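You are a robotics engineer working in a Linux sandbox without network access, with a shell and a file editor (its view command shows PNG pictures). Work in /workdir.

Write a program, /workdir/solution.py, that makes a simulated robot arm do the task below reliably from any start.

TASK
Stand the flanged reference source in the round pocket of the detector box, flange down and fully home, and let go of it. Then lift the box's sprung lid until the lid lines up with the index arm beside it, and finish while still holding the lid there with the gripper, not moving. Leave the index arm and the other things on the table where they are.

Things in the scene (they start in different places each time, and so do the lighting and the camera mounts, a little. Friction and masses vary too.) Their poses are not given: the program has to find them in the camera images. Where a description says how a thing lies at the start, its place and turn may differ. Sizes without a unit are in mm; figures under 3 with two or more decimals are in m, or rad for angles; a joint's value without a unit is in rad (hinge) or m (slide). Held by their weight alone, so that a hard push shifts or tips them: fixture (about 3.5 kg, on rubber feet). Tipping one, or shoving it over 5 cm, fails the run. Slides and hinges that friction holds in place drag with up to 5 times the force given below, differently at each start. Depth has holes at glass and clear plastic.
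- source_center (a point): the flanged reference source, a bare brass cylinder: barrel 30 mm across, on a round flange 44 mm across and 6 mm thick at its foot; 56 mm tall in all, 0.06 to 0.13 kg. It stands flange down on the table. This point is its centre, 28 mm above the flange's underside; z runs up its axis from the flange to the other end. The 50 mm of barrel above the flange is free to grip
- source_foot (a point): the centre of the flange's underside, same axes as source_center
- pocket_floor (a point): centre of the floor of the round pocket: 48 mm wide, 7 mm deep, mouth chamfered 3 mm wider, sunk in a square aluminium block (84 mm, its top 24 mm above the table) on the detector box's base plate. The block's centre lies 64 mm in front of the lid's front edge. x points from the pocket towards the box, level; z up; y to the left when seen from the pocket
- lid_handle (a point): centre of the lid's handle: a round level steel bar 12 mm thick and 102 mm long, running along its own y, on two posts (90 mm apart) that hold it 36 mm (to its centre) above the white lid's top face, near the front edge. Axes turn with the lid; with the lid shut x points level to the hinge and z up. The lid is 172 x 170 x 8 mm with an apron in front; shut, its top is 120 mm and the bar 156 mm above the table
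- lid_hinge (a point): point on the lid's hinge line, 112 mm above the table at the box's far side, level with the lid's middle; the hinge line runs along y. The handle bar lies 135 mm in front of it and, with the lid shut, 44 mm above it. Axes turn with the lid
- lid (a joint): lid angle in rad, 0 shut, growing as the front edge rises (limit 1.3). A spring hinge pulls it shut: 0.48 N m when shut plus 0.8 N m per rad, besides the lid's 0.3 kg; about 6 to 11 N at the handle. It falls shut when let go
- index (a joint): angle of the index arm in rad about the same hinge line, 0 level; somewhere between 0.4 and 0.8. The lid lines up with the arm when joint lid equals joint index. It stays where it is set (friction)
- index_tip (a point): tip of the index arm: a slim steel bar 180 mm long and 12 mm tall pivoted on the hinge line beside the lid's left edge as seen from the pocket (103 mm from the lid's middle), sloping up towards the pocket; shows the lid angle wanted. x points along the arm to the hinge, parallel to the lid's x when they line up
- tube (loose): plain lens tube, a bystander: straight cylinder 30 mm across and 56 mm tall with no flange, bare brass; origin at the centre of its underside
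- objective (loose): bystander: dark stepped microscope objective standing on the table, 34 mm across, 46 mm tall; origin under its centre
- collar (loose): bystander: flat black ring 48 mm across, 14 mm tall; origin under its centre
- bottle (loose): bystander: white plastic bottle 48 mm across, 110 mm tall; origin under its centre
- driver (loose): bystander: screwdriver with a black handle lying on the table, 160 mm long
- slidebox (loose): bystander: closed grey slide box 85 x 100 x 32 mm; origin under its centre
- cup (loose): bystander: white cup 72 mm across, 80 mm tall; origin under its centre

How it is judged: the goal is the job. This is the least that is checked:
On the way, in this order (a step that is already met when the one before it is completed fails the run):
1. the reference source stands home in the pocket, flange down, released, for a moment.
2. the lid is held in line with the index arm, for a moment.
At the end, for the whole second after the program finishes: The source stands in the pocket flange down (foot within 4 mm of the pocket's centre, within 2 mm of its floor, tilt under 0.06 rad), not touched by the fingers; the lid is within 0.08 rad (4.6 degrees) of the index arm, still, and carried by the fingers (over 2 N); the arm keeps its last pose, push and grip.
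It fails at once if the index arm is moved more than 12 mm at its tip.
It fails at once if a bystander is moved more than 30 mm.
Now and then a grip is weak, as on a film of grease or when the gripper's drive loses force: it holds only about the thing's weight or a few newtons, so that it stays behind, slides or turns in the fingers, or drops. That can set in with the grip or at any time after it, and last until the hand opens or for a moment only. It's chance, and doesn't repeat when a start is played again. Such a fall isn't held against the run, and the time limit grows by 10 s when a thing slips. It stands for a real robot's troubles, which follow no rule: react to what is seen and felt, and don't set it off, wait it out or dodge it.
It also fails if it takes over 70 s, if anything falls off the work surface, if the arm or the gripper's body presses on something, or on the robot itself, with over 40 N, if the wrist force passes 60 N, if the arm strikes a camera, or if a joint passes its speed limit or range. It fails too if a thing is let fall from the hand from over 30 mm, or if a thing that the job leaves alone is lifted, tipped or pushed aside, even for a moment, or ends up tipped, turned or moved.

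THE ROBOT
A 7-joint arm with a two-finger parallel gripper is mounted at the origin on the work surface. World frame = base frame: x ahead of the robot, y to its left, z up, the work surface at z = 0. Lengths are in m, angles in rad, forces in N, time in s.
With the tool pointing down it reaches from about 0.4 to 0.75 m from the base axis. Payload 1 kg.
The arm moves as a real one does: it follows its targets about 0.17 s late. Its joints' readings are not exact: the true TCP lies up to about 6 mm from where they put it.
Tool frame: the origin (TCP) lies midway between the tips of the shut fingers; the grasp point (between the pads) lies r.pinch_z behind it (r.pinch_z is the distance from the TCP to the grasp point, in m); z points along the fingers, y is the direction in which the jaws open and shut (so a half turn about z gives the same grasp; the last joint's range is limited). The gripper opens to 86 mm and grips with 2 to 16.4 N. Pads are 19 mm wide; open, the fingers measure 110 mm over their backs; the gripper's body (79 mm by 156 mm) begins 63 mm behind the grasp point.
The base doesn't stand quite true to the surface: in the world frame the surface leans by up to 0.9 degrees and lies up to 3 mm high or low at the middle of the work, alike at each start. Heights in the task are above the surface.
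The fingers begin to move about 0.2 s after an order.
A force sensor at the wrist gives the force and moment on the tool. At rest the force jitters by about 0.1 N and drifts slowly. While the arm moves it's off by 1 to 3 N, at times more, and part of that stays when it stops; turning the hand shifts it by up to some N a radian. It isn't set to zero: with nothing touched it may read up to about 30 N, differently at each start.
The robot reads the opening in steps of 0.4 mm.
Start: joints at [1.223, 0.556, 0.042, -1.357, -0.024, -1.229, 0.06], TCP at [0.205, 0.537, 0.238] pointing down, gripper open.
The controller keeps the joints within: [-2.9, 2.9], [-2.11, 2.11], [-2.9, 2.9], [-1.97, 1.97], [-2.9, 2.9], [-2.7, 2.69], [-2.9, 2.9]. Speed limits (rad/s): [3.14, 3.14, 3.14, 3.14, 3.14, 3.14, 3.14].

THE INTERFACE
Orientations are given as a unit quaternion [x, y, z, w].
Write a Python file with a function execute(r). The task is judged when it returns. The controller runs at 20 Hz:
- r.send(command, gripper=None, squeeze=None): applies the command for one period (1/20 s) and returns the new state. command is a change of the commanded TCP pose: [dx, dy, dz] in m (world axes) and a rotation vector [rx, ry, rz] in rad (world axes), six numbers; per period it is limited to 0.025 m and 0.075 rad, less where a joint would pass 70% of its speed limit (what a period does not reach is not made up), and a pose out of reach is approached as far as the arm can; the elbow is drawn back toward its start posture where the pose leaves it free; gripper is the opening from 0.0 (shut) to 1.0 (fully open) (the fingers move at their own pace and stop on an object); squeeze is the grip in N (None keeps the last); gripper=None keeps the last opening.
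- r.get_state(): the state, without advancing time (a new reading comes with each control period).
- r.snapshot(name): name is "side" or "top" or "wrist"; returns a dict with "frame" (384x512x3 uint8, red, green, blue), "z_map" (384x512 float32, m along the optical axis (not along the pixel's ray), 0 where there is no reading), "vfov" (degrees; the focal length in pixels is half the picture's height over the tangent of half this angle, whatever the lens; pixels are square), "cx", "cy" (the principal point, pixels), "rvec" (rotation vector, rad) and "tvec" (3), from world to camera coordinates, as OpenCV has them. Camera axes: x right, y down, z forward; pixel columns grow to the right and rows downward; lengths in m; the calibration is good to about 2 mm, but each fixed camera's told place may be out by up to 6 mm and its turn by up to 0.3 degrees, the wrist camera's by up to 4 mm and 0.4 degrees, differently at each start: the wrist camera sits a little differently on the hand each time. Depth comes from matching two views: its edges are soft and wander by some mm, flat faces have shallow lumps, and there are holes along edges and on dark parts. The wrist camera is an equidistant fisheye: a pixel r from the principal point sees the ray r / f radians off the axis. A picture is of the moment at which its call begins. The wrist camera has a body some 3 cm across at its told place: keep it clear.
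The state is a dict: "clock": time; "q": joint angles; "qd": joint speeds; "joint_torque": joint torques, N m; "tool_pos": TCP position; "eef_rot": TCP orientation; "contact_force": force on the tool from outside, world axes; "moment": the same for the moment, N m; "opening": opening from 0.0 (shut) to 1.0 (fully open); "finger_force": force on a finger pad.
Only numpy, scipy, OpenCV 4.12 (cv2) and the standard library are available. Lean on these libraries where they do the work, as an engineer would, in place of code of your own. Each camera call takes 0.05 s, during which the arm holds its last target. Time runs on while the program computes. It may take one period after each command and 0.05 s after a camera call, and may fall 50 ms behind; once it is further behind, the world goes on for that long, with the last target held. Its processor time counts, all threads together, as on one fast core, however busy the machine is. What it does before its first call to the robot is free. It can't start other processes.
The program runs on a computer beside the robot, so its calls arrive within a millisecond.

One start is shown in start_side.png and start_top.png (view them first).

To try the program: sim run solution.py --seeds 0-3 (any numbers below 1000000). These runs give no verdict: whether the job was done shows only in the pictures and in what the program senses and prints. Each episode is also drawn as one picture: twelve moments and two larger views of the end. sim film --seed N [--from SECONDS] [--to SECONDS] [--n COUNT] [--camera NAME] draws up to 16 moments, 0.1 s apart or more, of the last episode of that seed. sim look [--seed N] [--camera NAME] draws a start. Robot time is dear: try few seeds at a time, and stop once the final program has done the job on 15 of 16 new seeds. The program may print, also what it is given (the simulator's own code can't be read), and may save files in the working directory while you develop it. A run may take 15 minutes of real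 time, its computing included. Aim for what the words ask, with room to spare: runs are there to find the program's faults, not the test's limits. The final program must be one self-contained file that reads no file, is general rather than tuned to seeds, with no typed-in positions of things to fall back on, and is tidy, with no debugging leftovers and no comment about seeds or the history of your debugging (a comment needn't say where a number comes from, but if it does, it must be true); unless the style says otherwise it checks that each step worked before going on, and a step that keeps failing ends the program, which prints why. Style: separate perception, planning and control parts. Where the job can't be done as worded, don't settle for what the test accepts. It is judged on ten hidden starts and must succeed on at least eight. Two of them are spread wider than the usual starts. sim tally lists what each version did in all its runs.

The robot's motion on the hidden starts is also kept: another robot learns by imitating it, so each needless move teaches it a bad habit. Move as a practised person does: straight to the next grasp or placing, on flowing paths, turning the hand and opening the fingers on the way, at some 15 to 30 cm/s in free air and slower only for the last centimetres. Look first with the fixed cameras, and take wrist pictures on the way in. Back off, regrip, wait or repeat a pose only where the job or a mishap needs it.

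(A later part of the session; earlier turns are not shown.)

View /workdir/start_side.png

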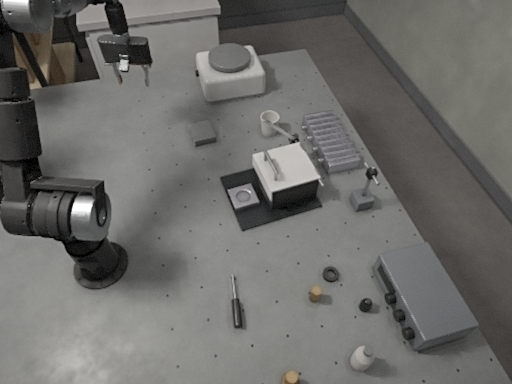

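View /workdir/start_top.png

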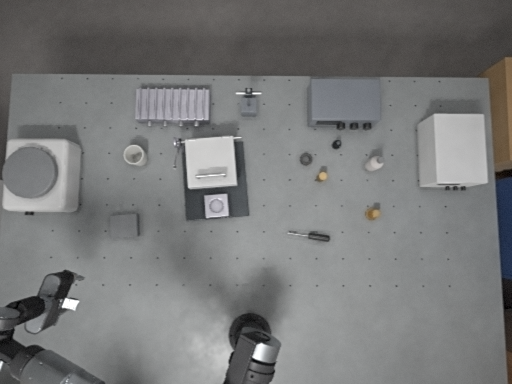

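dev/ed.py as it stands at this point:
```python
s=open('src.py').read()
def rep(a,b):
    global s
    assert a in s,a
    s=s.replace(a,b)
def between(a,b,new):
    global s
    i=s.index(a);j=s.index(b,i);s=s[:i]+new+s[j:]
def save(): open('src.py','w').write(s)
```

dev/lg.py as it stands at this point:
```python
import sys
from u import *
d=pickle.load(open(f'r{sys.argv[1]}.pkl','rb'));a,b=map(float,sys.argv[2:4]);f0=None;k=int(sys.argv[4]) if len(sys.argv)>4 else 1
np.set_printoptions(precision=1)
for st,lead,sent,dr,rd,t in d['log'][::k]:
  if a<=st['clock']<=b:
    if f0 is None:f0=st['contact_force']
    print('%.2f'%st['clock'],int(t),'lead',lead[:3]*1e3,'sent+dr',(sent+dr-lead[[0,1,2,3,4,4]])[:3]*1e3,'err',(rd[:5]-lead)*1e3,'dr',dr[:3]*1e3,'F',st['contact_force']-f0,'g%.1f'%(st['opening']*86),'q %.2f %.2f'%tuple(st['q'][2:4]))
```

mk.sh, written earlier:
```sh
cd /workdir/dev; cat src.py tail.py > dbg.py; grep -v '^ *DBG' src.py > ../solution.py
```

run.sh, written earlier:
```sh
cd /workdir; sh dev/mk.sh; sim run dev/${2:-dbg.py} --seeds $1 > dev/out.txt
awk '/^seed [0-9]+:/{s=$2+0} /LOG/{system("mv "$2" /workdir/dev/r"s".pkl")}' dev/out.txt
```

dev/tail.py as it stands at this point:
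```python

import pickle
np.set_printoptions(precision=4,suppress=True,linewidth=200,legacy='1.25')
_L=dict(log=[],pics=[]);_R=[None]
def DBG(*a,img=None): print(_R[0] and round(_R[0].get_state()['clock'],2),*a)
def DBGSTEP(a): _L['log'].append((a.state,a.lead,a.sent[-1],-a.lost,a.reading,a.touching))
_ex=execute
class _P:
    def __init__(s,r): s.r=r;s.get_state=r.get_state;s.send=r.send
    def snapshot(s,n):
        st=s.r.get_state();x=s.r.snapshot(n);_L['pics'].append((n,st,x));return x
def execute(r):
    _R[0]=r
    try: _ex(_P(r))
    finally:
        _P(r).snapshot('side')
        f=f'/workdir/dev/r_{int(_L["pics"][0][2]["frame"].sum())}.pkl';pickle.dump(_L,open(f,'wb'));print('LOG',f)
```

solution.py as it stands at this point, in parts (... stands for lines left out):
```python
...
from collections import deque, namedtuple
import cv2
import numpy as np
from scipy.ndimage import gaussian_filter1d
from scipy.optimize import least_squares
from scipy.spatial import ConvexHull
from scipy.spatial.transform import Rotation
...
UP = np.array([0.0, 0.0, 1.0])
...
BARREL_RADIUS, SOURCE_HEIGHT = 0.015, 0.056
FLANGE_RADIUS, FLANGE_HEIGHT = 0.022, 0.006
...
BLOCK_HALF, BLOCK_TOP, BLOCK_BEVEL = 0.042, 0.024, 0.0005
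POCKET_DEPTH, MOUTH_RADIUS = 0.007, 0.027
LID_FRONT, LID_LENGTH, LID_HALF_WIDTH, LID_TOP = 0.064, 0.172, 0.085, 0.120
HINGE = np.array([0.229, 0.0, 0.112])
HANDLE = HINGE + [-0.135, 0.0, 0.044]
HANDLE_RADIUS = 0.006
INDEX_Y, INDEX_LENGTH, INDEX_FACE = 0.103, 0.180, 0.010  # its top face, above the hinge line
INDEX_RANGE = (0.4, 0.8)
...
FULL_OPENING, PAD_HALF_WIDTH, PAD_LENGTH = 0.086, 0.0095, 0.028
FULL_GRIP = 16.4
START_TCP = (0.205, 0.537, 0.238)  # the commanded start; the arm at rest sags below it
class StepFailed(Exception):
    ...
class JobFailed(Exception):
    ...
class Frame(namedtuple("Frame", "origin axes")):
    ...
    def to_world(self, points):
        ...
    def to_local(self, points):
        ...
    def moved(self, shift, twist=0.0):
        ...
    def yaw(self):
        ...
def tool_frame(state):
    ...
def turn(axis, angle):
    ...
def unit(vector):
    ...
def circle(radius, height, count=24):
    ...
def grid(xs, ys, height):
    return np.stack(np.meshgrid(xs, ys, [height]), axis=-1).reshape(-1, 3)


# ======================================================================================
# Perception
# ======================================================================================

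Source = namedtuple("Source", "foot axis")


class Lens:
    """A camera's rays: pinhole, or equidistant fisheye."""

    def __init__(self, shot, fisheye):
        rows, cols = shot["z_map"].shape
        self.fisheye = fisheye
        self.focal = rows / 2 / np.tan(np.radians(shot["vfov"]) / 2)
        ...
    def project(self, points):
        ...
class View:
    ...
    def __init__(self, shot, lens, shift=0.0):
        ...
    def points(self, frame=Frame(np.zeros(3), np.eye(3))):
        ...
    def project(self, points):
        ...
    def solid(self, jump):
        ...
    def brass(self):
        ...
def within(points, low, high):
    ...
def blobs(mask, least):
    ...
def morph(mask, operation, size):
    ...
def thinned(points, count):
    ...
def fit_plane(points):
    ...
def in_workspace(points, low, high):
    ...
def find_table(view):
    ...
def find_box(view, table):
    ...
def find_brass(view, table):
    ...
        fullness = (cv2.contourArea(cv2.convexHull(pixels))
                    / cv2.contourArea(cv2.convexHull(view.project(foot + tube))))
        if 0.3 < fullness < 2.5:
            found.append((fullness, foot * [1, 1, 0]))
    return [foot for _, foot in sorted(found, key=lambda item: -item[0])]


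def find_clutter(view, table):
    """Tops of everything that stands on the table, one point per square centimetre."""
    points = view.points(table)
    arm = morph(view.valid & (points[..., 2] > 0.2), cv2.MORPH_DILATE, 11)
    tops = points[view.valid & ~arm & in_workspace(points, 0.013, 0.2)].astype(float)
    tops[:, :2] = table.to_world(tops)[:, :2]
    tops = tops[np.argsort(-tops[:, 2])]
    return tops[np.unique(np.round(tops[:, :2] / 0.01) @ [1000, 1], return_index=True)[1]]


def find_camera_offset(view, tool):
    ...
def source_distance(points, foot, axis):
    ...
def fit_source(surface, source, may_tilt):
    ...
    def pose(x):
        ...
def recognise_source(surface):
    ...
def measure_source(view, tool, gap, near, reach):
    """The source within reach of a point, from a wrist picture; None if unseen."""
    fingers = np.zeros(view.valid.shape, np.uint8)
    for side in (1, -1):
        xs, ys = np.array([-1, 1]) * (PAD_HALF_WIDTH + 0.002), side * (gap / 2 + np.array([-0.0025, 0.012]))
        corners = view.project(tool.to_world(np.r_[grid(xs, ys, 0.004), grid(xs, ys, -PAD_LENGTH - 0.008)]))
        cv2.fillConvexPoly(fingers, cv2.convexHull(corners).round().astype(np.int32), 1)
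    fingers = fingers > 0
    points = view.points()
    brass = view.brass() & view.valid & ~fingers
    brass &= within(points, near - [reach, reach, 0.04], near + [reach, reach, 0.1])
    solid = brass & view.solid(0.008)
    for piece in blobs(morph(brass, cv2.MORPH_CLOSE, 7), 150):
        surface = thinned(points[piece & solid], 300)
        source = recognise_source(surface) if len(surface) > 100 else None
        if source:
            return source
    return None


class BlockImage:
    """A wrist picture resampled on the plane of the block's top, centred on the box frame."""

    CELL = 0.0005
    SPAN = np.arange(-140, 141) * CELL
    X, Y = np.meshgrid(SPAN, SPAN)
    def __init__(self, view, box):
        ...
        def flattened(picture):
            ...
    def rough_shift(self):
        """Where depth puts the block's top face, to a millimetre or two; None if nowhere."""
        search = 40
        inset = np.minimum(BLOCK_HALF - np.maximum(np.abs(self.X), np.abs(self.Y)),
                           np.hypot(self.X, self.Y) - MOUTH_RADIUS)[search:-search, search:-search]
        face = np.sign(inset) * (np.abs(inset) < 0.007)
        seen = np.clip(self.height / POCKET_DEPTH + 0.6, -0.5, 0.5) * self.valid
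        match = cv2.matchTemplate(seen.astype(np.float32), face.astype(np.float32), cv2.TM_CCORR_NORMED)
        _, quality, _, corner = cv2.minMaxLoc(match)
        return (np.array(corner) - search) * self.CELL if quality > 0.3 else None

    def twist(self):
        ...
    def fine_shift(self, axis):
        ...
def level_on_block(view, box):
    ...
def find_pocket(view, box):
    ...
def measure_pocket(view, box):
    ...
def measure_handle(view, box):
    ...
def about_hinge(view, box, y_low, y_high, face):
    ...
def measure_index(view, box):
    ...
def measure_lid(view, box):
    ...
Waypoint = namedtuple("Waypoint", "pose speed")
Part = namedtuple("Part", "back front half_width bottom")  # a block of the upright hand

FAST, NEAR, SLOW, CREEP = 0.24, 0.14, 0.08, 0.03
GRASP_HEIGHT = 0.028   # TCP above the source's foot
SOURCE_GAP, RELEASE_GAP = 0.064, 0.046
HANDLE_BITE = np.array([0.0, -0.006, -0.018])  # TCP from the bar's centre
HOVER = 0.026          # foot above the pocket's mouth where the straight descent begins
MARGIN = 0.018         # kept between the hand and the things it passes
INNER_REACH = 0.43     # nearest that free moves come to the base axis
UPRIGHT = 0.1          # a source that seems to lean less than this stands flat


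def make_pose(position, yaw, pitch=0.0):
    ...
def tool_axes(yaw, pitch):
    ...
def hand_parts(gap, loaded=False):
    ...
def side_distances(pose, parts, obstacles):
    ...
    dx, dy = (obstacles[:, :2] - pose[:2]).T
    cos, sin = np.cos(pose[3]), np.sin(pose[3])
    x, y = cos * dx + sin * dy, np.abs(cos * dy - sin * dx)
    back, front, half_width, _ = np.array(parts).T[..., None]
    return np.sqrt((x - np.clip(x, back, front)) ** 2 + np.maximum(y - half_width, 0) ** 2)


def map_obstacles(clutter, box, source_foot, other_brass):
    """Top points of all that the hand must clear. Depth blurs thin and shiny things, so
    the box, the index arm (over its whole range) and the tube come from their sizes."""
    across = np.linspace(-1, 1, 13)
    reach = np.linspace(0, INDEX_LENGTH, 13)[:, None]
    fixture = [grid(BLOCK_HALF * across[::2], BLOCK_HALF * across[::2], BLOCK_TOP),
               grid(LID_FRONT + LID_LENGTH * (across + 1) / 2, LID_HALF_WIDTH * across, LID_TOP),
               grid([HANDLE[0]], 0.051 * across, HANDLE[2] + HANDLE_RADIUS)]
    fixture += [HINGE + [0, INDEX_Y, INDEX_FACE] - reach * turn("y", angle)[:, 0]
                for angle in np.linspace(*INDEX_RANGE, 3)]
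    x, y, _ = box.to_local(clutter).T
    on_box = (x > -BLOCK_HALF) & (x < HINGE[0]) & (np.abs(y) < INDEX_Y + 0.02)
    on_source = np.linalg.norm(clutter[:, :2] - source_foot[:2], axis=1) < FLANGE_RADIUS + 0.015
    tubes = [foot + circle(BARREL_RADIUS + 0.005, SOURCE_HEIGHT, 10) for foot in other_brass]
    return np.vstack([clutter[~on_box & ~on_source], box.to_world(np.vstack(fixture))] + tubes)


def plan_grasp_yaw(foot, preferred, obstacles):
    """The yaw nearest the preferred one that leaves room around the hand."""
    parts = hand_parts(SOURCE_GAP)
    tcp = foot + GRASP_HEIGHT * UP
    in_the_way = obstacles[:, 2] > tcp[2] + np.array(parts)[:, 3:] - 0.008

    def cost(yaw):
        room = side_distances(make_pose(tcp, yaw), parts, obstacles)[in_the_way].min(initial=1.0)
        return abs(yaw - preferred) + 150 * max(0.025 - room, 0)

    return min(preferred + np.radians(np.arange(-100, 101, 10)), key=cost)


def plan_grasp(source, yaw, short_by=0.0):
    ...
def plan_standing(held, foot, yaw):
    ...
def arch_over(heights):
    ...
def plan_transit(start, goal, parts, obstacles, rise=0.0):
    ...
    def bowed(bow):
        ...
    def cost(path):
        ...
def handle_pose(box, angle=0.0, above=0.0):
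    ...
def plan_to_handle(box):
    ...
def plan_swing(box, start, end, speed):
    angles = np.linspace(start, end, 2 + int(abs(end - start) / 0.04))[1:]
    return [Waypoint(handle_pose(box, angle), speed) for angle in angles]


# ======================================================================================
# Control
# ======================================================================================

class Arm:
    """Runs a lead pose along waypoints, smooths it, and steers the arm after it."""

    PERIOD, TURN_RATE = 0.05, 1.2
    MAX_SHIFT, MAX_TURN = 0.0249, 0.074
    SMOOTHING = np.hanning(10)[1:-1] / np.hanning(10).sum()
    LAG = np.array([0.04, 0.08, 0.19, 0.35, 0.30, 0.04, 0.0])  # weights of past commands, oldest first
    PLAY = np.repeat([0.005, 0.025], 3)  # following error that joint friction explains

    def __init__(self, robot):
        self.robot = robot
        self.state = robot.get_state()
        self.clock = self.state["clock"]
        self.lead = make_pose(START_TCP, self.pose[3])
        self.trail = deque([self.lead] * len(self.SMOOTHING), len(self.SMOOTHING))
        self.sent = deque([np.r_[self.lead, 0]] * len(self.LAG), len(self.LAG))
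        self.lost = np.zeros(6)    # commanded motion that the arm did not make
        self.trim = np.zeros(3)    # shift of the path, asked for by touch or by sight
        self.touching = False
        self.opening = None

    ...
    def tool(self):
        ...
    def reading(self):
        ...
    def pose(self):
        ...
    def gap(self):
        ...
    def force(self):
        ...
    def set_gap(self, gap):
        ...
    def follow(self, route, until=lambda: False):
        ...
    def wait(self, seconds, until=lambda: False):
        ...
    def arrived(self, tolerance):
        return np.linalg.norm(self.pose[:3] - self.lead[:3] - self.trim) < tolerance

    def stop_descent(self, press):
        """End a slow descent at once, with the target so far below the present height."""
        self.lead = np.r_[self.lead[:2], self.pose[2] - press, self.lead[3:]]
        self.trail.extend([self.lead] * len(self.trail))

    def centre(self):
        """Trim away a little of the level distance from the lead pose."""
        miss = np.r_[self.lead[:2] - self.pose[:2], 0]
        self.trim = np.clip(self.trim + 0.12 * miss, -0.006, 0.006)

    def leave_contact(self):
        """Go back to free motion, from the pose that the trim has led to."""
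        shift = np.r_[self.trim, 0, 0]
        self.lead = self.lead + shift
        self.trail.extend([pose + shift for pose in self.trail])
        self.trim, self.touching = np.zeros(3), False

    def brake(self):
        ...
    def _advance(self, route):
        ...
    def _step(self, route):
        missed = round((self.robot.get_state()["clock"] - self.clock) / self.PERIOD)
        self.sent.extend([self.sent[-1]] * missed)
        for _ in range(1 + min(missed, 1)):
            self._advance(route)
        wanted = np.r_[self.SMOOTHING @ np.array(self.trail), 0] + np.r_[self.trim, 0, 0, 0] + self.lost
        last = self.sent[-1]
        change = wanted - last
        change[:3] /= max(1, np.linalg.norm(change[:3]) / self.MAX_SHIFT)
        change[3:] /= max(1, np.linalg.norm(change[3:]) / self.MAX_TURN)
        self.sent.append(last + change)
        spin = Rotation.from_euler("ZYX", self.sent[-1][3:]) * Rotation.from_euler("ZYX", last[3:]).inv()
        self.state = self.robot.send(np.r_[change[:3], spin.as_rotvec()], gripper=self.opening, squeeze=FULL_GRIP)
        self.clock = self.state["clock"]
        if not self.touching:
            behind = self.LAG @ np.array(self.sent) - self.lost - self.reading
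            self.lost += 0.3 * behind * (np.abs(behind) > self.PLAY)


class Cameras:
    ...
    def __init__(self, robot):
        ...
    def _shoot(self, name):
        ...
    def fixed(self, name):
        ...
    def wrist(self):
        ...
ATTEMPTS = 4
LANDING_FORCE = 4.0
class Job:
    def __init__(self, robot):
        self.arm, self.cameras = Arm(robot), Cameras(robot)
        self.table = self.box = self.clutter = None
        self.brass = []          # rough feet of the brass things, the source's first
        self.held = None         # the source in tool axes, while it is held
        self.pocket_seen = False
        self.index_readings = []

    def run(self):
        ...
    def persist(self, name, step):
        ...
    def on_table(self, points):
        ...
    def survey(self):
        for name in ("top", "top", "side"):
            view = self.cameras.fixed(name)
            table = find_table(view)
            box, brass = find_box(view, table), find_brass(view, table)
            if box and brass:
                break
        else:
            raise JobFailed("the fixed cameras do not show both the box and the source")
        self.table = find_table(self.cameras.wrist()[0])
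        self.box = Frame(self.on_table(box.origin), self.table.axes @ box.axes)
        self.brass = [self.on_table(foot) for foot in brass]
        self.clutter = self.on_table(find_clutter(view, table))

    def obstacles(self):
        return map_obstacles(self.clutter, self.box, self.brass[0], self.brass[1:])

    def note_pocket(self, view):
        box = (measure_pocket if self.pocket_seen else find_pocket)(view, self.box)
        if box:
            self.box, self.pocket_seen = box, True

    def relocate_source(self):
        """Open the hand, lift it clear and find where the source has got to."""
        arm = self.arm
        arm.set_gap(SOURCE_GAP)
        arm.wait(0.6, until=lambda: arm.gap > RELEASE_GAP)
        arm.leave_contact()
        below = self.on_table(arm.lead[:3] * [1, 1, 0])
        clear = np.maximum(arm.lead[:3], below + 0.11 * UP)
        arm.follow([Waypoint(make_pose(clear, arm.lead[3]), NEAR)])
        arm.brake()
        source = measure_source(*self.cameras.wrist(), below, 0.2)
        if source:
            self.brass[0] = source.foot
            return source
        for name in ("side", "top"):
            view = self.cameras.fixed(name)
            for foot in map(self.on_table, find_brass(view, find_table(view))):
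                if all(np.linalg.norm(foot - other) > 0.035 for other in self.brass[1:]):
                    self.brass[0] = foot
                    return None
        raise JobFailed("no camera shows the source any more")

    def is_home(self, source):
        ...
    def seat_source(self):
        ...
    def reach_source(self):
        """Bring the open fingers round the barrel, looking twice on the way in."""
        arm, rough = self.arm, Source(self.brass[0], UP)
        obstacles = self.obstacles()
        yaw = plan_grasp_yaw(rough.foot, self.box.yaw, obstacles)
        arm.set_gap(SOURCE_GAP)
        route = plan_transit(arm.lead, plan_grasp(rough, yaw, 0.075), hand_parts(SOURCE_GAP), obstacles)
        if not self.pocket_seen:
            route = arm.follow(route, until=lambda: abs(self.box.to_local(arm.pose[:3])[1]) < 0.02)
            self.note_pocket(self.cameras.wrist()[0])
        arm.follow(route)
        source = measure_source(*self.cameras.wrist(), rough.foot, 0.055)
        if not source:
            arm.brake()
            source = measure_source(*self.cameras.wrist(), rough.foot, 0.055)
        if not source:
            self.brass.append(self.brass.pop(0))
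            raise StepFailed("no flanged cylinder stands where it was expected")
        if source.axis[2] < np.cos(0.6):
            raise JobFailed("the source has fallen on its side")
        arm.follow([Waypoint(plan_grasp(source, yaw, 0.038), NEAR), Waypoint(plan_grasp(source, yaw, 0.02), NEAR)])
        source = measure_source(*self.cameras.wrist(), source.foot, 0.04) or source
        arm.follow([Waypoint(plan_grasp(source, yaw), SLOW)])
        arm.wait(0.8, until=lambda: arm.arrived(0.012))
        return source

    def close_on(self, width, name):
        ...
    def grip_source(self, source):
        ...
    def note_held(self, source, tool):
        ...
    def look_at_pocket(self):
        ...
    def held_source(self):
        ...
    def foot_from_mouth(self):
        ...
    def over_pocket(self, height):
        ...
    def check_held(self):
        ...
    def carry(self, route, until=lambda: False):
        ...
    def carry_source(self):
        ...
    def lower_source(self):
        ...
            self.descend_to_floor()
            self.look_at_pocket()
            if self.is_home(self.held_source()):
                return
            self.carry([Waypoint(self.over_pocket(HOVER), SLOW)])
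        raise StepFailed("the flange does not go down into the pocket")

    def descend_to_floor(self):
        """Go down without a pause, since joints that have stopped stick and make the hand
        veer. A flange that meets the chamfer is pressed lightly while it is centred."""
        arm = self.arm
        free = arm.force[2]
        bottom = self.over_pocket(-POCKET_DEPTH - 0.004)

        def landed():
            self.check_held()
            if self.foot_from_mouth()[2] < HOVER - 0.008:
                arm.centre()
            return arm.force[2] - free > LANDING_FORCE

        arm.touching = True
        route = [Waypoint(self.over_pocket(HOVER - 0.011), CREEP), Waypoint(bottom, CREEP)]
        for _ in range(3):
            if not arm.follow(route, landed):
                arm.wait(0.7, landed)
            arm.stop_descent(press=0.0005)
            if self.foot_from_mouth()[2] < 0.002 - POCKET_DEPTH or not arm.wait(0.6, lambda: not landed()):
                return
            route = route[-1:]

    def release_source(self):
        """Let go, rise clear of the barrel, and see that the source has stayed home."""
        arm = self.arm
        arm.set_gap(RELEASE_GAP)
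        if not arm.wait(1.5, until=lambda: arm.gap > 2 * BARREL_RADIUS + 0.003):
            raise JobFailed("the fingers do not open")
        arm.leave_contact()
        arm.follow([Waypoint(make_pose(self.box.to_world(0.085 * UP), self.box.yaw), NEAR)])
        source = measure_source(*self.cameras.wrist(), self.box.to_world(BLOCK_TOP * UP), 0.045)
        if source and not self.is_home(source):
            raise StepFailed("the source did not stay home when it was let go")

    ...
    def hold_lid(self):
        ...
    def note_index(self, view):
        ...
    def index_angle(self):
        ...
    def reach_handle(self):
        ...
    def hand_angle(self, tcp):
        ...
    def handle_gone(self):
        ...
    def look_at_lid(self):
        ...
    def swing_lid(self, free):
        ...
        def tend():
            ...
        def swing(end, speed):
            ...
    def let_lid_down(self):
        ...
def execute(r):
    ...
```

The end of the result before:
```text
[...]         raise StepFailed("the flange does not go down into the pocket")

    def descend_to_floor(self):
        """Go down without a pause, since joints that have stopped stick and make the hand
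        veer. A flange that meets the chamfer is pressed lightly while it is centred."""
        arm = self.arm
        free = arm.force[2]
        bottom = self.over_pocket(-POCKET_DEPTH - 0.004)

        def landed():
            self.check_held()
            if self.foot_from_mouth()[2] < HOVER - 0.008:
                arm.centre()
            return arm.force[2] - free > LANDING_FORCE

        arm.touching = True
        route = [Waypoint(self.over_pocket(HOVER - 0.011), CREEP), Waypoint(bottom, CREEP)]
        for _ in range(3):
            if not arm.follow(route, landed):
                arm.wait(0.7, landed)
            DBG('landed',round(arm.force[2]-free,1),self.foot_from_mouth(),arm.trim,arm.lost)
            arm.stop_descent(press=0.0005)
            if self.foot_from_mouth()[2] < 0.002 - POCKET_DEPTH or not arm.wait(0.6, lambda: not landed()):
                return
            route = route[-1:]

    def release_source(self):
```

```bash
cd /workdir/dev; python3 - <<'E'
from ed import *
rep('''        if source:
            return source
    return None


class''','''        if source:
            towards_camera = unit((view.camera.origin - source.foot) * [1, 1, 0])
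            return Source(source.foot + DEPTH_ROUNDING * towards_camera, source.axis)
    return None


class''')
rep('''"foot axis")
''','''"foot axis")

DEPTH_ROUNDING = 0.0008  # soft depth makes the near side of the source seem this much further off
''')
rep("[0.005, 0.025]","[0.008, 0.03]")
between("    def centre","    def leave_contact",'''    def centre(self):
        """Trim against the level distance from the lead pose, with a PI law."""
        miss = np.r_[self.lead[:2] - self.pose[:2], 0]
        self.trim = np.clip(self.trim + 0.55 * (miss - self.miss) + 0.04 * miss, -0.008, 0.008)
        self.miss = miss

''')
rep("        self.touching = False\n        self.opening","        self.miss = np.zeros(3)\n        self.touching = False\n        self.opening")
rep("self.trim, self.touching = np.zeros(3), False","self.trim, self.miss, self.touching = np.zeros(3), np.zeros(3), False")
rep("HOVER = 0.026","HOVER = 0.030")
between("    def descend_to_floor","    def release_source",'''    def descend_to_floor(self):
        """Go down until the source lands. There is no pause on the way, since joints that
        have stopped stick, and the hand then veers as it starts again."""
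        arm = self.arm
        free = deque([arm.force[2]], maxlen=8)

        def landed():
            height = self.foot_from_mouth()[2]
            if height < HOVER - 0.005:
                arm.centre()
            if height > 0.01:
                free.append(arm.force[2])
            return arm.force[2] - np.median(free) > LANDING_FORCE or height < -POCKET_DEPTH

        arm.touching = True
        if not self.carry([Waypoint(self.over_pocket(HOVER - 0.011), CREEP),
                           Waypoint(self.over_pocket(-POCKET_DEPTH - 0.003), CREEP)], landed):
            arm.wait(0.7, landed)
        DBG('landed',round(arm.force[2]-np.median(free),1),self.foot_from_mouth(),arm.trim,arm.lost)
        arm.stop_descent(press=0.0003)
        arm.wait(arm.PERIOD)

''')
save()
t=open('tail.py').read()
t=t.replace("        _P(r).snapshot('side')\n","""        S=[r.get_state()]+[r.send(np.zeros(6)) for _ in range(20)];Q=np.array([x['tool_pos'] for x in S])
        print('AFTER moved %.1f mm, vmax %.1f mm/s'%(np.linalg.norm(Q[-1]-Q[0])*1e3,np.linalg.norm(np.diff(Q,axis=0),axis=1).max()*2e4),'gap %.1f'%(S[-1]['opening']*86),'minq4 %.2f'%min(l[0]['q'][3] for l in _L['log']))
        _P(r).snapshot('side')
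""");open('tail.py','w').write(t)
E
sh run.sh 6-11; grep -v ' src \| index \|LOG\| edge\|drawn\|printed\|closed\| handle \[' out.txt | cut -c1-190
```

```text
seed 6: ran (18.15 s)
  peaks (forces smoothed over 0.04 s; joint_speed as a share of its limit): {'wrist_N': 10.67, 'joint_speed': 0.36}
    0.1 survey [0.4557 0.0714 0.0027] -0.0668862151257785 [array([ 0.3992, -0.3206,  0.0048]), array([ 0.5441, -0.2104,  0.0051])] [ 0.0005 -0.0022  0.    ]
    2.55 pocket [0.4586 0.0703 0.0052] -0.084
    5.35 held [0.0007 0.0003 0.0299] [-0.0165 -0.0008 -0.9999]
    5.35 carry [ 0.3986 -0.3259  0.077  -0.0669  0.    ] [ 0.4308 -0.111   0.0836 -0.076   0.009 ] [ 0.4581  0.0709  0.0891 -0.0838  0.0165]
    7.1 pocket [0.4585 0.07   0.0054] -0.084
    7.1 held [0.0003 0.0006 0.0295] [-0.0017 -0.0082 -1.    ]
    7.45 pocket [0.4587 0.0707 0.0055] -0.084
    7.45 held [0.0004 0.0008 0.0294] [-0.0063 -0.018  -0.9998]
    7.8 pocket [0.4589 0.0707 0.0056] -0.084
    7.8 held [0.0005 0.0006 0.0294] [-0.0088 -0.0151 -0.9998]
    9.55 landed 2.0 [ 0.0001  0.0001 -0.0066] [-0.0004 -0.0001  0.    ] [0.     0.     0.0025 0.     0.     0.    ]
    9.65 pocket [0.4588 0.0704 0.0057] -0.084
    9.65 held [0.0008 0.0008 0.0293] [-0.0134 -0.0181 -0.9997]
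    9.65 home? [0.0003 0.0002 0.0173]
    10.25 home? [-0.001   0.0007  0.0171]
    14.15 lid 0.485 ahead 0.014 bar [ 0.0062 -0.0001 -0.0148] idx [0.7999 0.7996] [ 0.0001 -0.     -0.0001]
    14.95 lid 0.747 ahead 0.011 bar [ 0.0062  0.0001 -0.0138] idx [0.7999 0.7996 0.8005] [ 0.0001 -0.     -0.0001]
    15.75 lid 0.795 ahead 0.012 bar [ 0.0062 -0.0002 -0.0134] idx [0.7999 0.7996 0.8005 0.7995] [ 0.0001 -0.     -0.0001]
    15.8 final 0.005259046643332654 [-8.9105 -0.6266 -4.8904] 0.011549777881692773
    AFTER moved 0.3 mm, vmax 1.0 mm/s gap 11.5 minq4 -1.86
seed 7: ran (17.15 s)
  peaks (forces smoothed over 0.04 s; joint_speed as a share of its limit): {'wrist_N': 10.5, 'joint_speed': 0.39}
    0.1 survey [0.4405 0.2136 0.0005] -0.14470040911893192 [array([ 0.5276, -0.3145,  0.0061]), array([ 0.5216, -0.2239,  0.0052])] [0.0006 0.0001 0.    ]
    1.85 pocket [0.4449 0.2116 0.0011] -0.171
    5.4 held [0.0006 0.001  0.0293] [-0.0126 -0.0292 -0.9995]
    5.4 carry [ 0.5294 -0.3214  0.0757 -0.1447  0.    ] [ 0.4302 -0.0403  0.0992 -0.159   0.0068] [ 0.4443  0.2131  0.0844 -0.1711  0.0126]
    7.85 pocket [0.4435 0.2122 0.0011] -0.171
    7.85 held [0.0007 0.0009 0.0288] [-0.0078 -0.0195 -0.9998]
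    8.2 pocket [0.4443 0.2128 0.0013] -0.171
    8.2 held [0.0006 0.0009 0.0287] [-0.0033 -0.0162 -0.9999]
    8.55 pocket [0.4445 0.2124 0.0014] -0.171
    8.55 held [0.0007 0.0006 0.0287] [-0.0046 -0.0134 -0.9999]
    9.7 landed 9.0 [ 0.0002 -0.0004 -0.0036] [-0.0002 -0.0003  0.    ] [ 0.      0.     -0.0001  0.      0.      0.    ]
    9.8 pocket [0.4444 0.212  0.0017] -0.171
    9.8 held [0.0018 0.001  0.0317] [-0.0259 -0.0212 -0.9994]
    9.8 home? [ 0.0018 -0.      0.0171]
    10.4 home? [0.0018 0.0004 0.0171]
    13.95 lid 0.207 ahead 0.003 bar [ 0.0065  0.     -0.0171] idx [0.533  0.5237 0.5249] [0. 0. 0.]
    14.75 lid 0.513 ahead 0.009 bar [ 0.0065  0.     -0.0157] idx [0.533  0.5237 0.5249 0.5222] [ 0.0001 -0.     -0.0001]
    14.8 final 0.010997702244031293 [-6.2444 -2.7115 -5.7522] 0.011549777881692773
    AFTER moved 0.3 mm, vmax 3.0 mm/s gap 11.5 minq4 -1.91
seed 8: ran (17.75 s)
  peaks (forces smoothed over 0.04 s; joint_speed as a share of its limit): {'wrist_N': 10.96, 'joint_speed': 0.37}
    0.1 survey [0.4003 0.2022 0.0016] 0.17119582950961923 [array([ 0.4765, -0.2802,  0.0063]), array([ 0.5009, -0.405 ,  0.0076])] [0.0014 0.0007 0.    ]
    2.0 pocket [0.3994 0.1978 0.0016] 0.16
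    5.25 held [0.0004 0.0004 0.0305] [-0.0165 -0.0127 -0.9998]
    5.25 carry [ 0.4768 -0.2876  0.0754  0.1712  0.    ] [ 0.4346 -0.0243  0.0812  0.1653  0.0089] [0.3988 0.1986 0.0861 0.1602 0.0165]
    7.4 pocket [0.3989 0.1992 0.0011] 0.16
    7.4 held [0.0001 0.0016 0.0301] [-0.0036 -0.0243 -0.9997]
    7.7 pocket [0.3982 0.1998 0.0014] 0.16
    7.7 held [-0.0001  0.0011  0.0301] [ 0.0071 -0.0183 -0.9998]
    8.1 pocket [0.3981 0.1994 0.0018] 0.16
    8.1 held [0.     0.0012 0.0301] [ 0.0007 -0.0141 -0.9999]
    9.85 landed 2.4 [ 0.0003  0.     -0.0066] [-0.0005 -0.0002  0.    ] [0.     0.     0.0025 0.     0.     0.    ]
    9.95 pocket [0.3983 0.1984 0.002 ] 0.16
    9.95 held [0.0007 0.001  0.0302] [-0.0146 -0.0086 -0.9999]
    9.95 home? [0.001  0.0013 0.017 ]
    10.55 home? [-0.0004  0.0008  0.017 ]
    14.5 lid 0.47 ahead 0.018 bar [ 0.0062  0.0006 -0.0135] idx [0.7506 0.7498] [0. 0. 0.]
    15.35 lid 0.734 ahead 0.016 bar [ 0.006   0.0003 -0.0122] idx [0.7506 0.7498 0.749 ] [ 0.0001  0.     -0.0001]
    15.4 final 0.01595410173015699 [-7.5286 -1.2285 -6.5916] 0.011549777881692773
    AFTER moved 0.6 mm, vmax 4.6 mm/s gap 11.5 minq4 -1.92
seed 9: ran (17.1 s)
  peaks (forces smoothed over 0.04 s; joint_speed as a share of its limit): {'wrist_N': 12.4, 'joint_speed': 0.35}
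    0.1 survey [0.4178 0.0941 0.0022] 0.10536386642499926 [array([ 0.5992, -0.2959,  0.005 ]), array([ 0.5671, -0.2415,  0.0045])] [ 0.0001 -0.0025  0.    ]
    2.45 pocket [0.419  0.0781 0.0049] 0.154
    5.45 held [0.0014 0.0001 0.0281] [-0.0243 -0.0047 -0.9997]
    5.45 carry [ 0.597  -0.3084  0.0779 -0.5928  0.    ] [ 0.4615 -0.1168  0.099  -0.1883  0.0132] [0.4176 0.0781 0.087  0.1539 0.0243]
    7.45 pocket [0.4182 0.0788 0.0039] 0.154
    7.45 held [ 0.0011 -0.      0.0281] [-0.0207  0.0017 -0.9998]
    7.75 pocket [0.4184 0.0797 0.0043] 0.154
    7.75 held [0.0012 0.0007 0.0283] [-0.0284 -0.0132 -0.9995]
    8.1 pocket [0.4184 0.0793 0.0045] 0.154
    8.1 held [0.0012 0.0004 0.0282] [-0.0245 -0.0059 -0.9997]
    9.4 landed 6.8 [-0.      0.0001 -0.007 ] [-0.0001 -0.0001  0.    ] [ 0.      0.     -0.0003  0.      0.      0.    ]
    9.5 pocket [0.4185 0.0788 0.0045] 0.154
    9.5 held [0.002  0.0005 0.0281] [-0.0465 -0.0105 -0.9989]
    9.5 home? [0.0013 0.0003 0.0169]
    10.1 home? [0.0013 0.0002 0.0168]
    13.85 lid 0.368 ahead 0.007 bar [ 0.0058 -0.0001 -0.0165] idx [0.6565 0.6862 0.6876] [0. 0. 0.]
    14.7 lid 0.659 ahead 0.011 bar [ 0.0055 -0.0004 -0.015 ] idx [0.6565 0.6862 0.6876 0.687 ] [ 0.0004  0.0001 -0.0004]
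    14.75 final 0.028024698146115412 [-7.6925 -1.0215 -5.2375] 0.011549777881692773
    AFTER moved 0.1 mm, vmax 1.0 mm/s gap 11.5 minq4 -1.96
seed 10: ran (16.6 s)
  peaks (forces smoothed over 0.04 s; joint_speed as a share of its limit): {'wrist_N': 11.82, 'joint_speed': 0.38}
    0.1 survey [ 0.467   0.1172 -0.0016] -0.2019698193479977 [array([ 0.4516, -0.2273, -0.0004]), array([ 0.5717, -0.325 ,  0.0008])] [0.0025 0.0015 0.    ]
    2.35 pocket [0.4673 0.1151 0.0014] -0.222
    5.0 held [0.0005 0.0003 0.0302] [-0.0169 -0.0039 -0.9998]
    5.0 carry [ 0.4531 -0.2348  0.0727 -0.202   0.    ] [ 0.4606 -0.045   0.0797 -0.2126  0.0092] [ 0.467   0.1156  0.0856 -0.2215  0.0169]
    6.55 pocket [0.4674 0.1135 0.0012] -0.222
    6.55 held [0.0007 0.0004 0.0303] [-0.0169 -0.0165 -0.9997]
    6.85 pocket [0.4679 0.1145 0.0013] -0.222
    6.85 held [0.0004 0.0001 0.0302] [-0.0144 -0.009  -0.9999]
    7.2 pocket [0.4679 0.115  0.0013] -0.222
    7.2 held [ 0.0007 -0.      0.0303] [-0.0176 -0.0003 -0.9998]
    8.95 landed 2.4 [-0.0001 -0.0001 -0.0069] [-0.0002 -0.0002  0.    ] [0.     0.     0.0025 0.     0.     0.    ]
    9.05 pocket [0.4678 0.1144 0.0014] -0.222
    9.05 held [0.0011 0.0003 0.0303] [-0.0228 -0.0087 -0.9997]
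    9.05 home? [0.0003 0.0002 0.017 ]
    9.65 home? [0.0006 0.0002 0.0168]
    13.35 lid 0.289 ahead 0.021 bar [ 0.0064 -0.0001 -0.0141] idx [0.6067 0.6064 0.6071] [0. 0. 0.]
    14.2 lid 0.603 ahead 0.02 bar [ 0.0063  0.0002 -0.0126] idx [0.6067 0.6064 0.6071 0.6061] [ 0.0003 -0.0001 -0.0004]
    14.25 final 0.0032256231322885798 [-6.7768 -2.4262 -6.0179] 0.011549777881692773
    AFTER moved 0.5 mm, vmax 3.1 mm/s gap 11.5 minq4 -1.82
seed 11: ran (16.45 s)
  peaks (forces smoothed over 0.04 s; joint_speed as a share of its limit): {'wrist_N': 10.48, 'joint_speed': 0.39}
    0.1 survey [0.4356 0.0578 0.0029] -0.32807869070503426 [array([ 0.6322, -0.1969,  0.0079]), array([ 0.5398, -0.4128,  0.0083])] [ 0.0033 -0.0018  0.    ]
    2.75 pocket [0.4427 0.0433 0.0024] -0.314
    5.25 held [ 0.0015 -0.0005  0.0278] [-0.0299 -0.0017 -0.9996]
    5.25 carry [ 0.64   -0.2044  0.0743 -1.0262  0.    ] [ 0.483  -0.1096  0.1631 -0.6406  0.0162] [ 0.4411  0.0435  0.0843 -0.3143  0.0299]
    6.9 pocket [0.4405 0.044  0.0011] -0.314
    6.9 held [0.0013 0.0003 0.0278] [-0.0246 -0.0024 -0.9997]
    7.25 pocket [0.4414 0.0465 0.0017] -0.314
    7.25 held [0.0011 0.0005 0.0277] [-0.019  -0.0097 -0.9998]
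    7.85 pocket [0.4415 0.0465 0.0021] -0.314
    7.85 held [0.0009 0.0005 0.0276] [-0.0151 -0.004  -0.9999]
    9.1 landed 7.9 [-0.0001  0.0001 -0.0067] [-0.     -0.0002  0.    ] [ 0.      0.     -0.0005  0.      0.      0.    ]
    9.2 pocket [0.4413 0.0461 0.0023] -0.314
    9.2 held [0.0017 0.0005 0.0278] [-0.035  -0.0042 -0.9994]
    9.2 home? [0.0015 0.0007 0.0169]
    9.8 home? [0.0016 0.0003 0.0168]
    13.25 lid 0.131 ahead -0.003 bar [ 0.0065  0.0003 -0.0181] idx [0.4625 0.4615 0.4601] [0. 0. 0.]
    14.05 lid 0.458 ahead 0.006 bar [ 0.0064 -0.0001 -0.0164] idx [0.4625 0.4615 0.4601 0.46  ] [0. 0. 0.]
    14.1 final 0.0023736487088917846 [-5.5931 -2.3305 -5.9128] 0.011549777881692773
    AFTER moved 0.0 mm, vmax 1.1 mm/s gap 11.5 minq4 -1.94
6 run
```

```bash
cd /workdir/dev; python3 lg.py 6 13 15.2 2 | cut -c1-170; python3 - <<'E'
from ed import *
rep("        if not self.touching:\n            behind","        if not self.touching and self.clock > self.WAKING:\n            behind")
rep("joint friction explains\n","joint friction explains\n    WAKING = 1.0  # s until the arm has come up from its sag at the start\n")
rep("np.arange(-140, 141)","np.arange(-160, 161)");rep("search = 40","search = 60")
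rep('''        arm.follow([Waypoint(plan_grasp(source, yaw), SLOW)])
''','''        self.note_source(source)
        arm.follow([Waypoint(plan_grasp(source, yaw), SLOW)])
''')
rep("    def relocate_source",'''    def note_source(self, source):
        """Keep the source's place. Its first sighting also shows how far the survey is off."""
        if not self.source_seen:
            error = (source.foot - self.brass[0]) * [1, 1, 0]
            self.clutter, self.brass = self.clutter + error, [foot + error for foot in self.brass]
        self.brass[0], self.source_seen = source.foot, True

    def relocate_source''')
rep("self.pocket_seen = False","self.pocket_seen = self.source_seen = False")
rep("            self.brass[0] = source.foot\n","            self.note_source(source)\n")
# the box and the brass things are taken out of the clutter once, in the survey's own coordinates
between("    x, y, _ = box.to_local(clutter).T","def plan_grasp_yaw",'''    tubes = [foot + circle(BARREL_RADIUS + 0.003, SOURCE_HEIGHT, 10) for foot in tube_feet]
    return np.vstack([clutter, box.to_world(np.vstack(fixture))] + tubes)


''')
rep("def map_obstacles(clutter, box, source_foot, other_brass)","def map_obstacles(clutter, box, tube_feet)")
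rep("self.box, self.brass[0], self.brass[1:])","self.box, self.brass[1:])")
rep('''def find_clutter(view, table):
    """Tops of everything that stands on the table, one point per square centimetre."""''','''def find_clutter(view, table, box, brass):
    """Tops of all things but the box and the brass, one point per square centimetre."""''')
rep("    tops = tops[np.argsort(-tops[:, 2])]\n",'''    x, y, _ = box.to_local(tops).T
    known = (x > -BLOCK_HALF - 0.01) & (x < HINGE[0]) & (np.abs(y) < INDEX_Y + 0.02)
    for foot in brass:
        known |= np.linalg.norm(tops[:, :2] - foot[:2], axis=1) < FLANGE_RADIUS + 0.012
    tops = tops[~known]
    tops = tops[np.argsort(-tops[:, 2])]
''')
rep("self.on_table(find_clutter(view, table))","self.on_table(find_clutter(view, table, box, brass))")
save()
E
cat > inj.py <<'E'
_i=_P.__init__
_F=dict(n=0,t=None,last=1,done=set())
def _init(s,r):
    _i(s,r)
    def send(c,gripper=None,squeeze=None):
        t=r.get_state()['clock']
        if gripper==0 and _F['last']!=0: _F['t']=t;_F['kind']='lid' if r.get_state()['tool_pos'][2]>.11 else 'src';_F['on']=_F['kind'] not in _F['done'];_F['done'].add(_F['kind'])
        _F['last']=gripper
        k=int(_L["pics"][0][2]["frame"].sum())
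        delay={'src':{72254494:.55,72427518:1.35}.get(k,1.15),'lid':{72254494:.9}.get(k,1.3)}
        if gripper==0 and _F['on'] and 0<t-_F['t']-delay[_F['kind']]<.55: gripper={'src':.37,'lid':.3}[_F['kind']]
        return r.send(c,gripper=gripper,squeeze=squeeze)
    s.send=send
_P.__init__=_init
E
sh mk.sh; cat dbg.py inj.py > fault.py; sh run.sh 3-5 fault.py; grep -v ' index \|LOG\| edge\|printed\| handle \[\|pocket \[' out.txt | cut -c1-190
```

```text
13.05 1 lead [551.6  57.7 144.2] sent+dr [0. 0. 0.] err [-0.3  0.1  0.3 -0.4  0.3] dr [-0. -0.  0.] F [0. 0. 0.] g11.5 q 0.08 -1.57
13.15 1 lead [553.4  57.6 149.4] sent+dr [-1.7  0.1 -5.1] err [-2.1  0.2 -5.  -0.2  0.3] dr [-0. -0.  0.] F [0.3 0.1 0.6] g11.5 q 0.08 -1.57
13.25 1 lead [557.4  57.4 159.6] sent+dr [ -5.1   0.2 -13.2] err [ -6.2   0.4 -15.2  -0.    0.2] dr [-0. -0.  0.] F [ 0.5 -0.   0.8] g11.5 q 0.07 -1.57
13.35 1 lead [562.3  57.2 169.4] sent+dr [ -7.5   0.4 -16.8] err [-11.    0.7 -24.8  -0.4  -0. ] dr [-0. -0.  0.] F [ 1.  -0.6 -4.5] g11.5 q 0.07 -1.57
13.45 1 lead [567.9  56.8 178.9] sent+dr [ -9.1   0.5 -16.9] err [-16.    1.  -32.1  -0.5   0.3] dr [-0. -0.  0.] F [ 1.7 -0.7 -8.9] g11.5 q 0.07 -1.56
13.55 1 lead [574.2  56.4 187.9] sent+dr [-10.3   0.6 -16.2] err [-20.2   1.3 -35.    0.2   2.4] dr [-0. -0.  0.] F [ 0.5 -0.6 -9.2] g11.5 q 0.07 -1.54
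13.65 1 lead [581.2  55.9 196.4] sent+dr [-11.6   0.8 -15.3] err [-24.2   1.6 -35.7   0.6   4.2] dr [-0. -0.  0.] F [-0.8 -1.4 -9.5] g11.5 q 0.07 -1.51
13.75 1 lead [588.8  55.4 204.3] sent+dr [-12.7   0.9 -14.4] err [-26.4   1.8 -32.5  -1.6   3.1] dr [-0. -0.  0.] F [-1.8  0.2 -8.1] g11.5 q 0.07 -1.48
13.85 1 lead [597.1  54.8 211.6] sent+dr [-13.8   1.  -13.4] err [-29.1   2.  -30.1  -2.6   2.2] dr [-0. -0.  0.] F [-2.5 -0.7 -8.7] g11.5 q 0.08 -1.45
13.95 1 lead [605.8  54.2 218.2] sent+dr [-14.8   1.1 -12.3] err [-30.7   2.2 -26.4  -3.7   0.3] dr [-0. -0.  0.] F [ -2.2  -1.1 -11.3] g11.5 q 0.08 -1.42
14.05 1 lead [615.   53.5 224.1] sent+dr [-15.6   1.1 -11.1] err [-31.6   2.3 -22.1  -3.5  -0.3] dr [-0. -0.  0.] F [ -1.2  -1.2 -12. ] g11.5 q 0.08 -1.38
14.20 1 lead [624.7  52.8 229.4] sent+dr [-12.5   0.9  -7.4] err [-32.    2.4 -17.9  -3.7  -0.2] dr [-0. -0.  0.] F [ -3.4  -0.6 -10.8] g11.5 q 0.09 -1.33
14.30 1 lead [624.7  52.8 229.4] sent+dr [-5.4  0.4 -3.1] err [-25.5   1.9 -12.2  -3.2   0.8] dr [-0. -0.  0.] F [-5.7 -0.6 -9.9] g11.5 q 0.10 -1.29
14.40 1 lead [624.7  52.8 229.4] sent+dr [-1.3  0.1 -0.9] err [-18.3   1.3  -6.6  -3.1   1.1] dr [-0. -0.  0.] F [-7.9 -0.8 -8.4] g11.5 q 0.11 -1.25
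14.50 1 lead [624.7  52.8 229.4] sent+dr [ 0.  -0.  -0.2] err [-13.2   1.   -3.   -3.1   1.2] dr [-0. -0.  0.] F [-7.8 -0.6 -7.1] g11.5 q 0.11 -1.22
14.60 1 lead [624.7  52.8 229.4] sent+dr [ 0.1 -0.  -0.1] err [-10.4   0.7  -1.2  -3.    1.3] dr [-0. -0.  0.] F [-8.4 -0.5 -6.9] g11.5 q 0.11 -1.21
14.70 1 lead [624.7  52.8 229.4] sent+dr [ 0.1 -0.  -0.1] err [-9.4  0.7 -0.6 -2.9  1.4] dr [-0. -0.  0.] F [-8.3 -0.8 -6.7] g11.5 q 0.11 -1.20
14.80 1 lead [624.7  52.8 229.4] sent+dr [ 0.1 -0.  -0.1] err [-9.   0.6 -0.3 -2.7  1.4] dr [-0. -0.  0.] F [-8.4 -0.6 -6.9] g11.5 q 0.11 -1.20
14.90 1 lead [624.7  52.8 229.4] sent+dr [ 0.1 -0.  -0.1] err [-8.9  0.6 -0.2 -2.4  1.5] dr [-0. -0.  0.] F [-8.7 -0.5 -6.7] g11.5 q 0.11 -1.20
15.05 1 lead [631.5  52.3 232.5] sent+dr [-5.2  0.4 -2.6] err [-15.5   1.1  -3.2  -2.1   1.6] dr [-0. -0.  0.] F [-8.6 -0.9 -7. ] g11.5 q 0.11 -1.20
15.15 1 lead [631.5  52.3 232.5] sent+dr [-2.5  0.2 -1.3] err [-14.7   1.1  -2.8  -2.    1.6] dr [-0. -0.  0.] F [-8.4 -0.5 -6.8] g11.5 q 0.11 -1.19
seed 3: ran (22.55 s)
  peaks (forces smoothed over 0.04 s; joint_speed as a share of its limit): {'wrist_N': 11.49, 'joint_speed': 0.35}
    0.1 survey [0.4572 0.0411 0.0034] 0.01511475430544775 [array([ 0.475 , -0.1639,  0.0047]), array([ 0.4812, -0.3683,  0.006 ])] [-0.0002 -0.0013  0.    ]
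    3.35 src 350 0.00052 [ 0.4765 -0.168   0.0078] [-0.0112 -0.0001  0.9999] 0.27
    3.75 src 331 0.00054 [ 0.4763 -0.1683  0.0079] [-0.0065  0.0105  0.9999] 0.3
    4.75 closed 0.029957236380640635 16.374323666095734 [ 0.0001  0.0002 -0.0001 -0.0001  0.0019]
    4.75 held [0.0002 0.0005 0.0279] [-0.0082 -0.0108 -0.9999]
    4.75 carry [ 0.4769 -0.1679  0.0759  0.0151  0.    ] [ 0.4664 -0.0571  0.0823  0.0296  0.0044] [0.4576 0.0366 0.0878 0.0419 0.0082]
    6.8 src 315 0.00056 [ 0.4764 -0.1666  0.0078] [-0.0155  0.0102  0.9998] 0.25
    6.8 home? [ 0.0104 -0.2022  0.0006]
    6.8 s, seating the source, attempt 1: the source slipped out of the fingers
    7.45 src 354 0.00053 [ 0.4766 -0.1665  0.0079] [-0.0092  0.0067  0.9999] 0.28
    7.85 src 302 0.00046 [ 0.476  -0.1673  0.0078] [-0.0081  0.0142  0.9999] 0.3
    8.85 closed 0.029957236380640635 16.357094943523407 [ 0.0005  0.0005  0.0007 -0.0005 -0.0007]
    8.85 held [-0.0003  0.0009  0.0287] [-0.0068 -0.0152 -0.9999]
    8.85 carry [ 0.4766 -0.1668  0.0758  0.0419  0.    ] [ 0.4665 -0.0564  0.0827  0.0419  0.0037] [0.458  0.037  0.0886 0.0419 0.0068]
    9.8 src 328 0.00037 [ 0.4716 -0.0992  0.0526] [-0.0056  0.0135  0.9999] 0.15
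    9.8 held [-0.0007  0.0004  0.0287] [-0.0061 -0.0131 -0.9999]
    10.1 src 306 0.0004 [ 0.4657 -0.0303  0.0571] [-0.0041  0.0044  1.    ] 0.14
    10.1 held [-0.0007  0.0004  0.0288] [-0.0061 -0.0058 -1.    ]
    10.45 src 332 0.00041 [0.4611 0.0234 0.0605] [-0.0083  0.0066  0.9999] 0.15
    10.45 held [-0.0006  0.0002  0.0286] [-0.0089 -0.008  -0.9999]
    11.75 landed 5.6 [-0.0003  0.0001 -0.0071] [ 0.0001 -0.      0.    ] [0. 0. 0. 0. 0. 0.]
    11.85 src 318 0.00067 [0.4587 0.0361 0.0224] [-0.0296 -0.0022  0.9996] 0.27
    11.85 held [0.0007 0.     0.029 ] [-0.0377  0.0012 -0.9993]
    11.85 home? [0.0017 0.0004 0.0166]
    12.45 src 301 0.00058 [0.4588 0.0361 0.0225] [-0.0279  0.0067  0.9996] 0.3
    12.45 home? [0.0018 0.0004 0.0167]
    15.25 closed 0.011549777881692773 16.397657096385956 [-0.0002  0.0001 -0.0001  0.0006  0.0005]
    15.85 lid 0.124 ahead 0.002 bar [ 0.006  -0.0001 -0.0175] idx [0.4424 0.4376 0.4369] [ 0.  0. -0.]
    17.2 s, holding the lid, attempt 1: the handle slipped out of the fingers
    18.75 closed 0.011549777881692773 16.39989048242569 [-0.0005  0.0002  0.0006 -0.0014  0.0001]
    19.35 lid 0.113 ahead 0.006 bar [ 0.006   0.0001 -0.0167] idx [0.4424 0.4376 0.4369 0.4457 0.4371 0.4368] [0. 0. 0.]
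    20.15 lid 0.436 ahead 0.012 bar [ 0.0059  0.0003 -0.0152] idx [0.4424 0.4376 0.4369 0.4457 0.4371 0.4368 0.4366] [0. 0. 0.]
    20.2 final 0.0014046746304862134 [-5.7523  0.5301 -6.426 ] 0.011549777881692773
    AFTER moved 0.5 mm, vmax 3.4 mm/s gap 11.5 minq4 -1.86
seed 4: ran (10.35 s)
  peaks (forces smoothed over 0.04 s; joint_speed as a share of its limit): {'wrist_N': 6.36, 'joint_speed': 0.42}
    0.1 survey [ 0.465   0.1915 -0.0016] -0.1911730973222631 [array([ 0.4158, -0.0962, -0.0002]), array([ 0.4793, -0.3797,  0.0021])] [-0.0006 -0.0011  0.    ]
    3.05 src 344 0.00049 [ 0.4223 -0.1025  0.002 ] [-0.0148  0.0149  0.9998] 0.29
    3.45 src 311 0.00048 [ 0.4216 -0.1027  0.0019] [-0.0122  0.0181  0.9998] 0.33
    4.45 closed 0.029957236380640635 16.375641524791718 [ 0.0003  0.0001  0.0008 -0.0004 -0.0006]
    4.45 held [0.0001 0.0006 0.0288] [-0.0149 -0.0154 -0.9998]
    4.45 carry [ 0.4221 -0.1022  0.0699 -0.1912  0.    ] [ 0.4479  0.0585  0.0767 -0.2265  0.0081] [ 0.4698  0.1945  0.0825 -0.2565  0.0149]
    5.8 src 307 0.00051 [0.4478 0.0511 0.0261] [ 0.1185  0.9914 -0.0554] 0.14
    5.8 held [0.002  0.0086 0.0544] [-0.1034 -0.9929  0.0592]
    7.65 src 340 0.00057 [0.4403 0.0683 0.0227] [0.3954 0.9185 0.0053] 0.11
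    7.65 home? [ 0.004  -0.1265  0.0227]
    7.6 s, seating the source, attempt 1: the source slipped out of the fingers
    8.0 src 346 0.0005 [0.4401 0.0682 0.0228] [ 0.4006  0.9163 -0.0017] 0.12
    Stopped: the source has fallen on its side.
    AFTER moved 22.2 mm, vmax 194.9 mm/s gap 63.9 minq4 -1.91
seed 5: ran (10.7 s)
  peaks (forces smoothed over 0.04 s; joint_speed as a share of its limit): {'wrist_N': 7.89, 'joint_speed': 0.23}
    0.1 survey [ 0.4177  0.0511 -0.0028] -0.06648779519989072 [array([ 0.5566, -0.225 ,  0.0001]), array([ 0.563 , -0.3452,  0.0007])] [-0.0019 -0.0021  0.    ]
    3.7 src 345 0.00055 [ 0.5609 -0.2335  0.0044] [-0.0209  0.0163  0.9996] 0.33
    4.1 src 344 0.00054 [ 0.5605 -0.2333  0.0043] [-0.0067  0.0082  0.9999] 0.32
    5.1 closed 0.029957236380640635 16.375622749328613 [-0.0002  0.0002 -0.0009 -0.0003  0.0031]
    5.1 held [0.0005 0.0004 0.0271] [-0.0103 -0.0079 -0.9999]
    5.1 carry [ 0.5611 -0.233   0.0723 -0.0665  0.    ] [ 0.4298 -0.1049  0.0769 -0.1064  0.0056] [ 0.4239  0.0538  0.0808 -0.1402  0.0103]
    7.75 src 313 0.00053 [ 0.4603 -0.1458  0.025 ] [ 0.4536  0.88   -0.141 ] 0.13
    7.75 home? [ 0.0636 -0.1913  0.0239]
    7.7 s, seating the source, attempt 1: the source slipped out of the fingers
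    8.35 src 305 0.00049 [ 0.4608 -0.1458  0.0247] [ 0.4527  0.8804 -0.1413] 0.12
    Stopped: the source has fallen on its side.
    AFTER moved 24.1 mm, vmax 243.6 mm/s gap 63.9 minq4 -1.93
seed 3 drawn, picture: /workdir/pics/film_26_3.png
seed 4 drawn, picture: /workdir/pics/film_26_4.png
seed 5 drawn, picture: /workdir/pics/film_26_5.png
3 run
```

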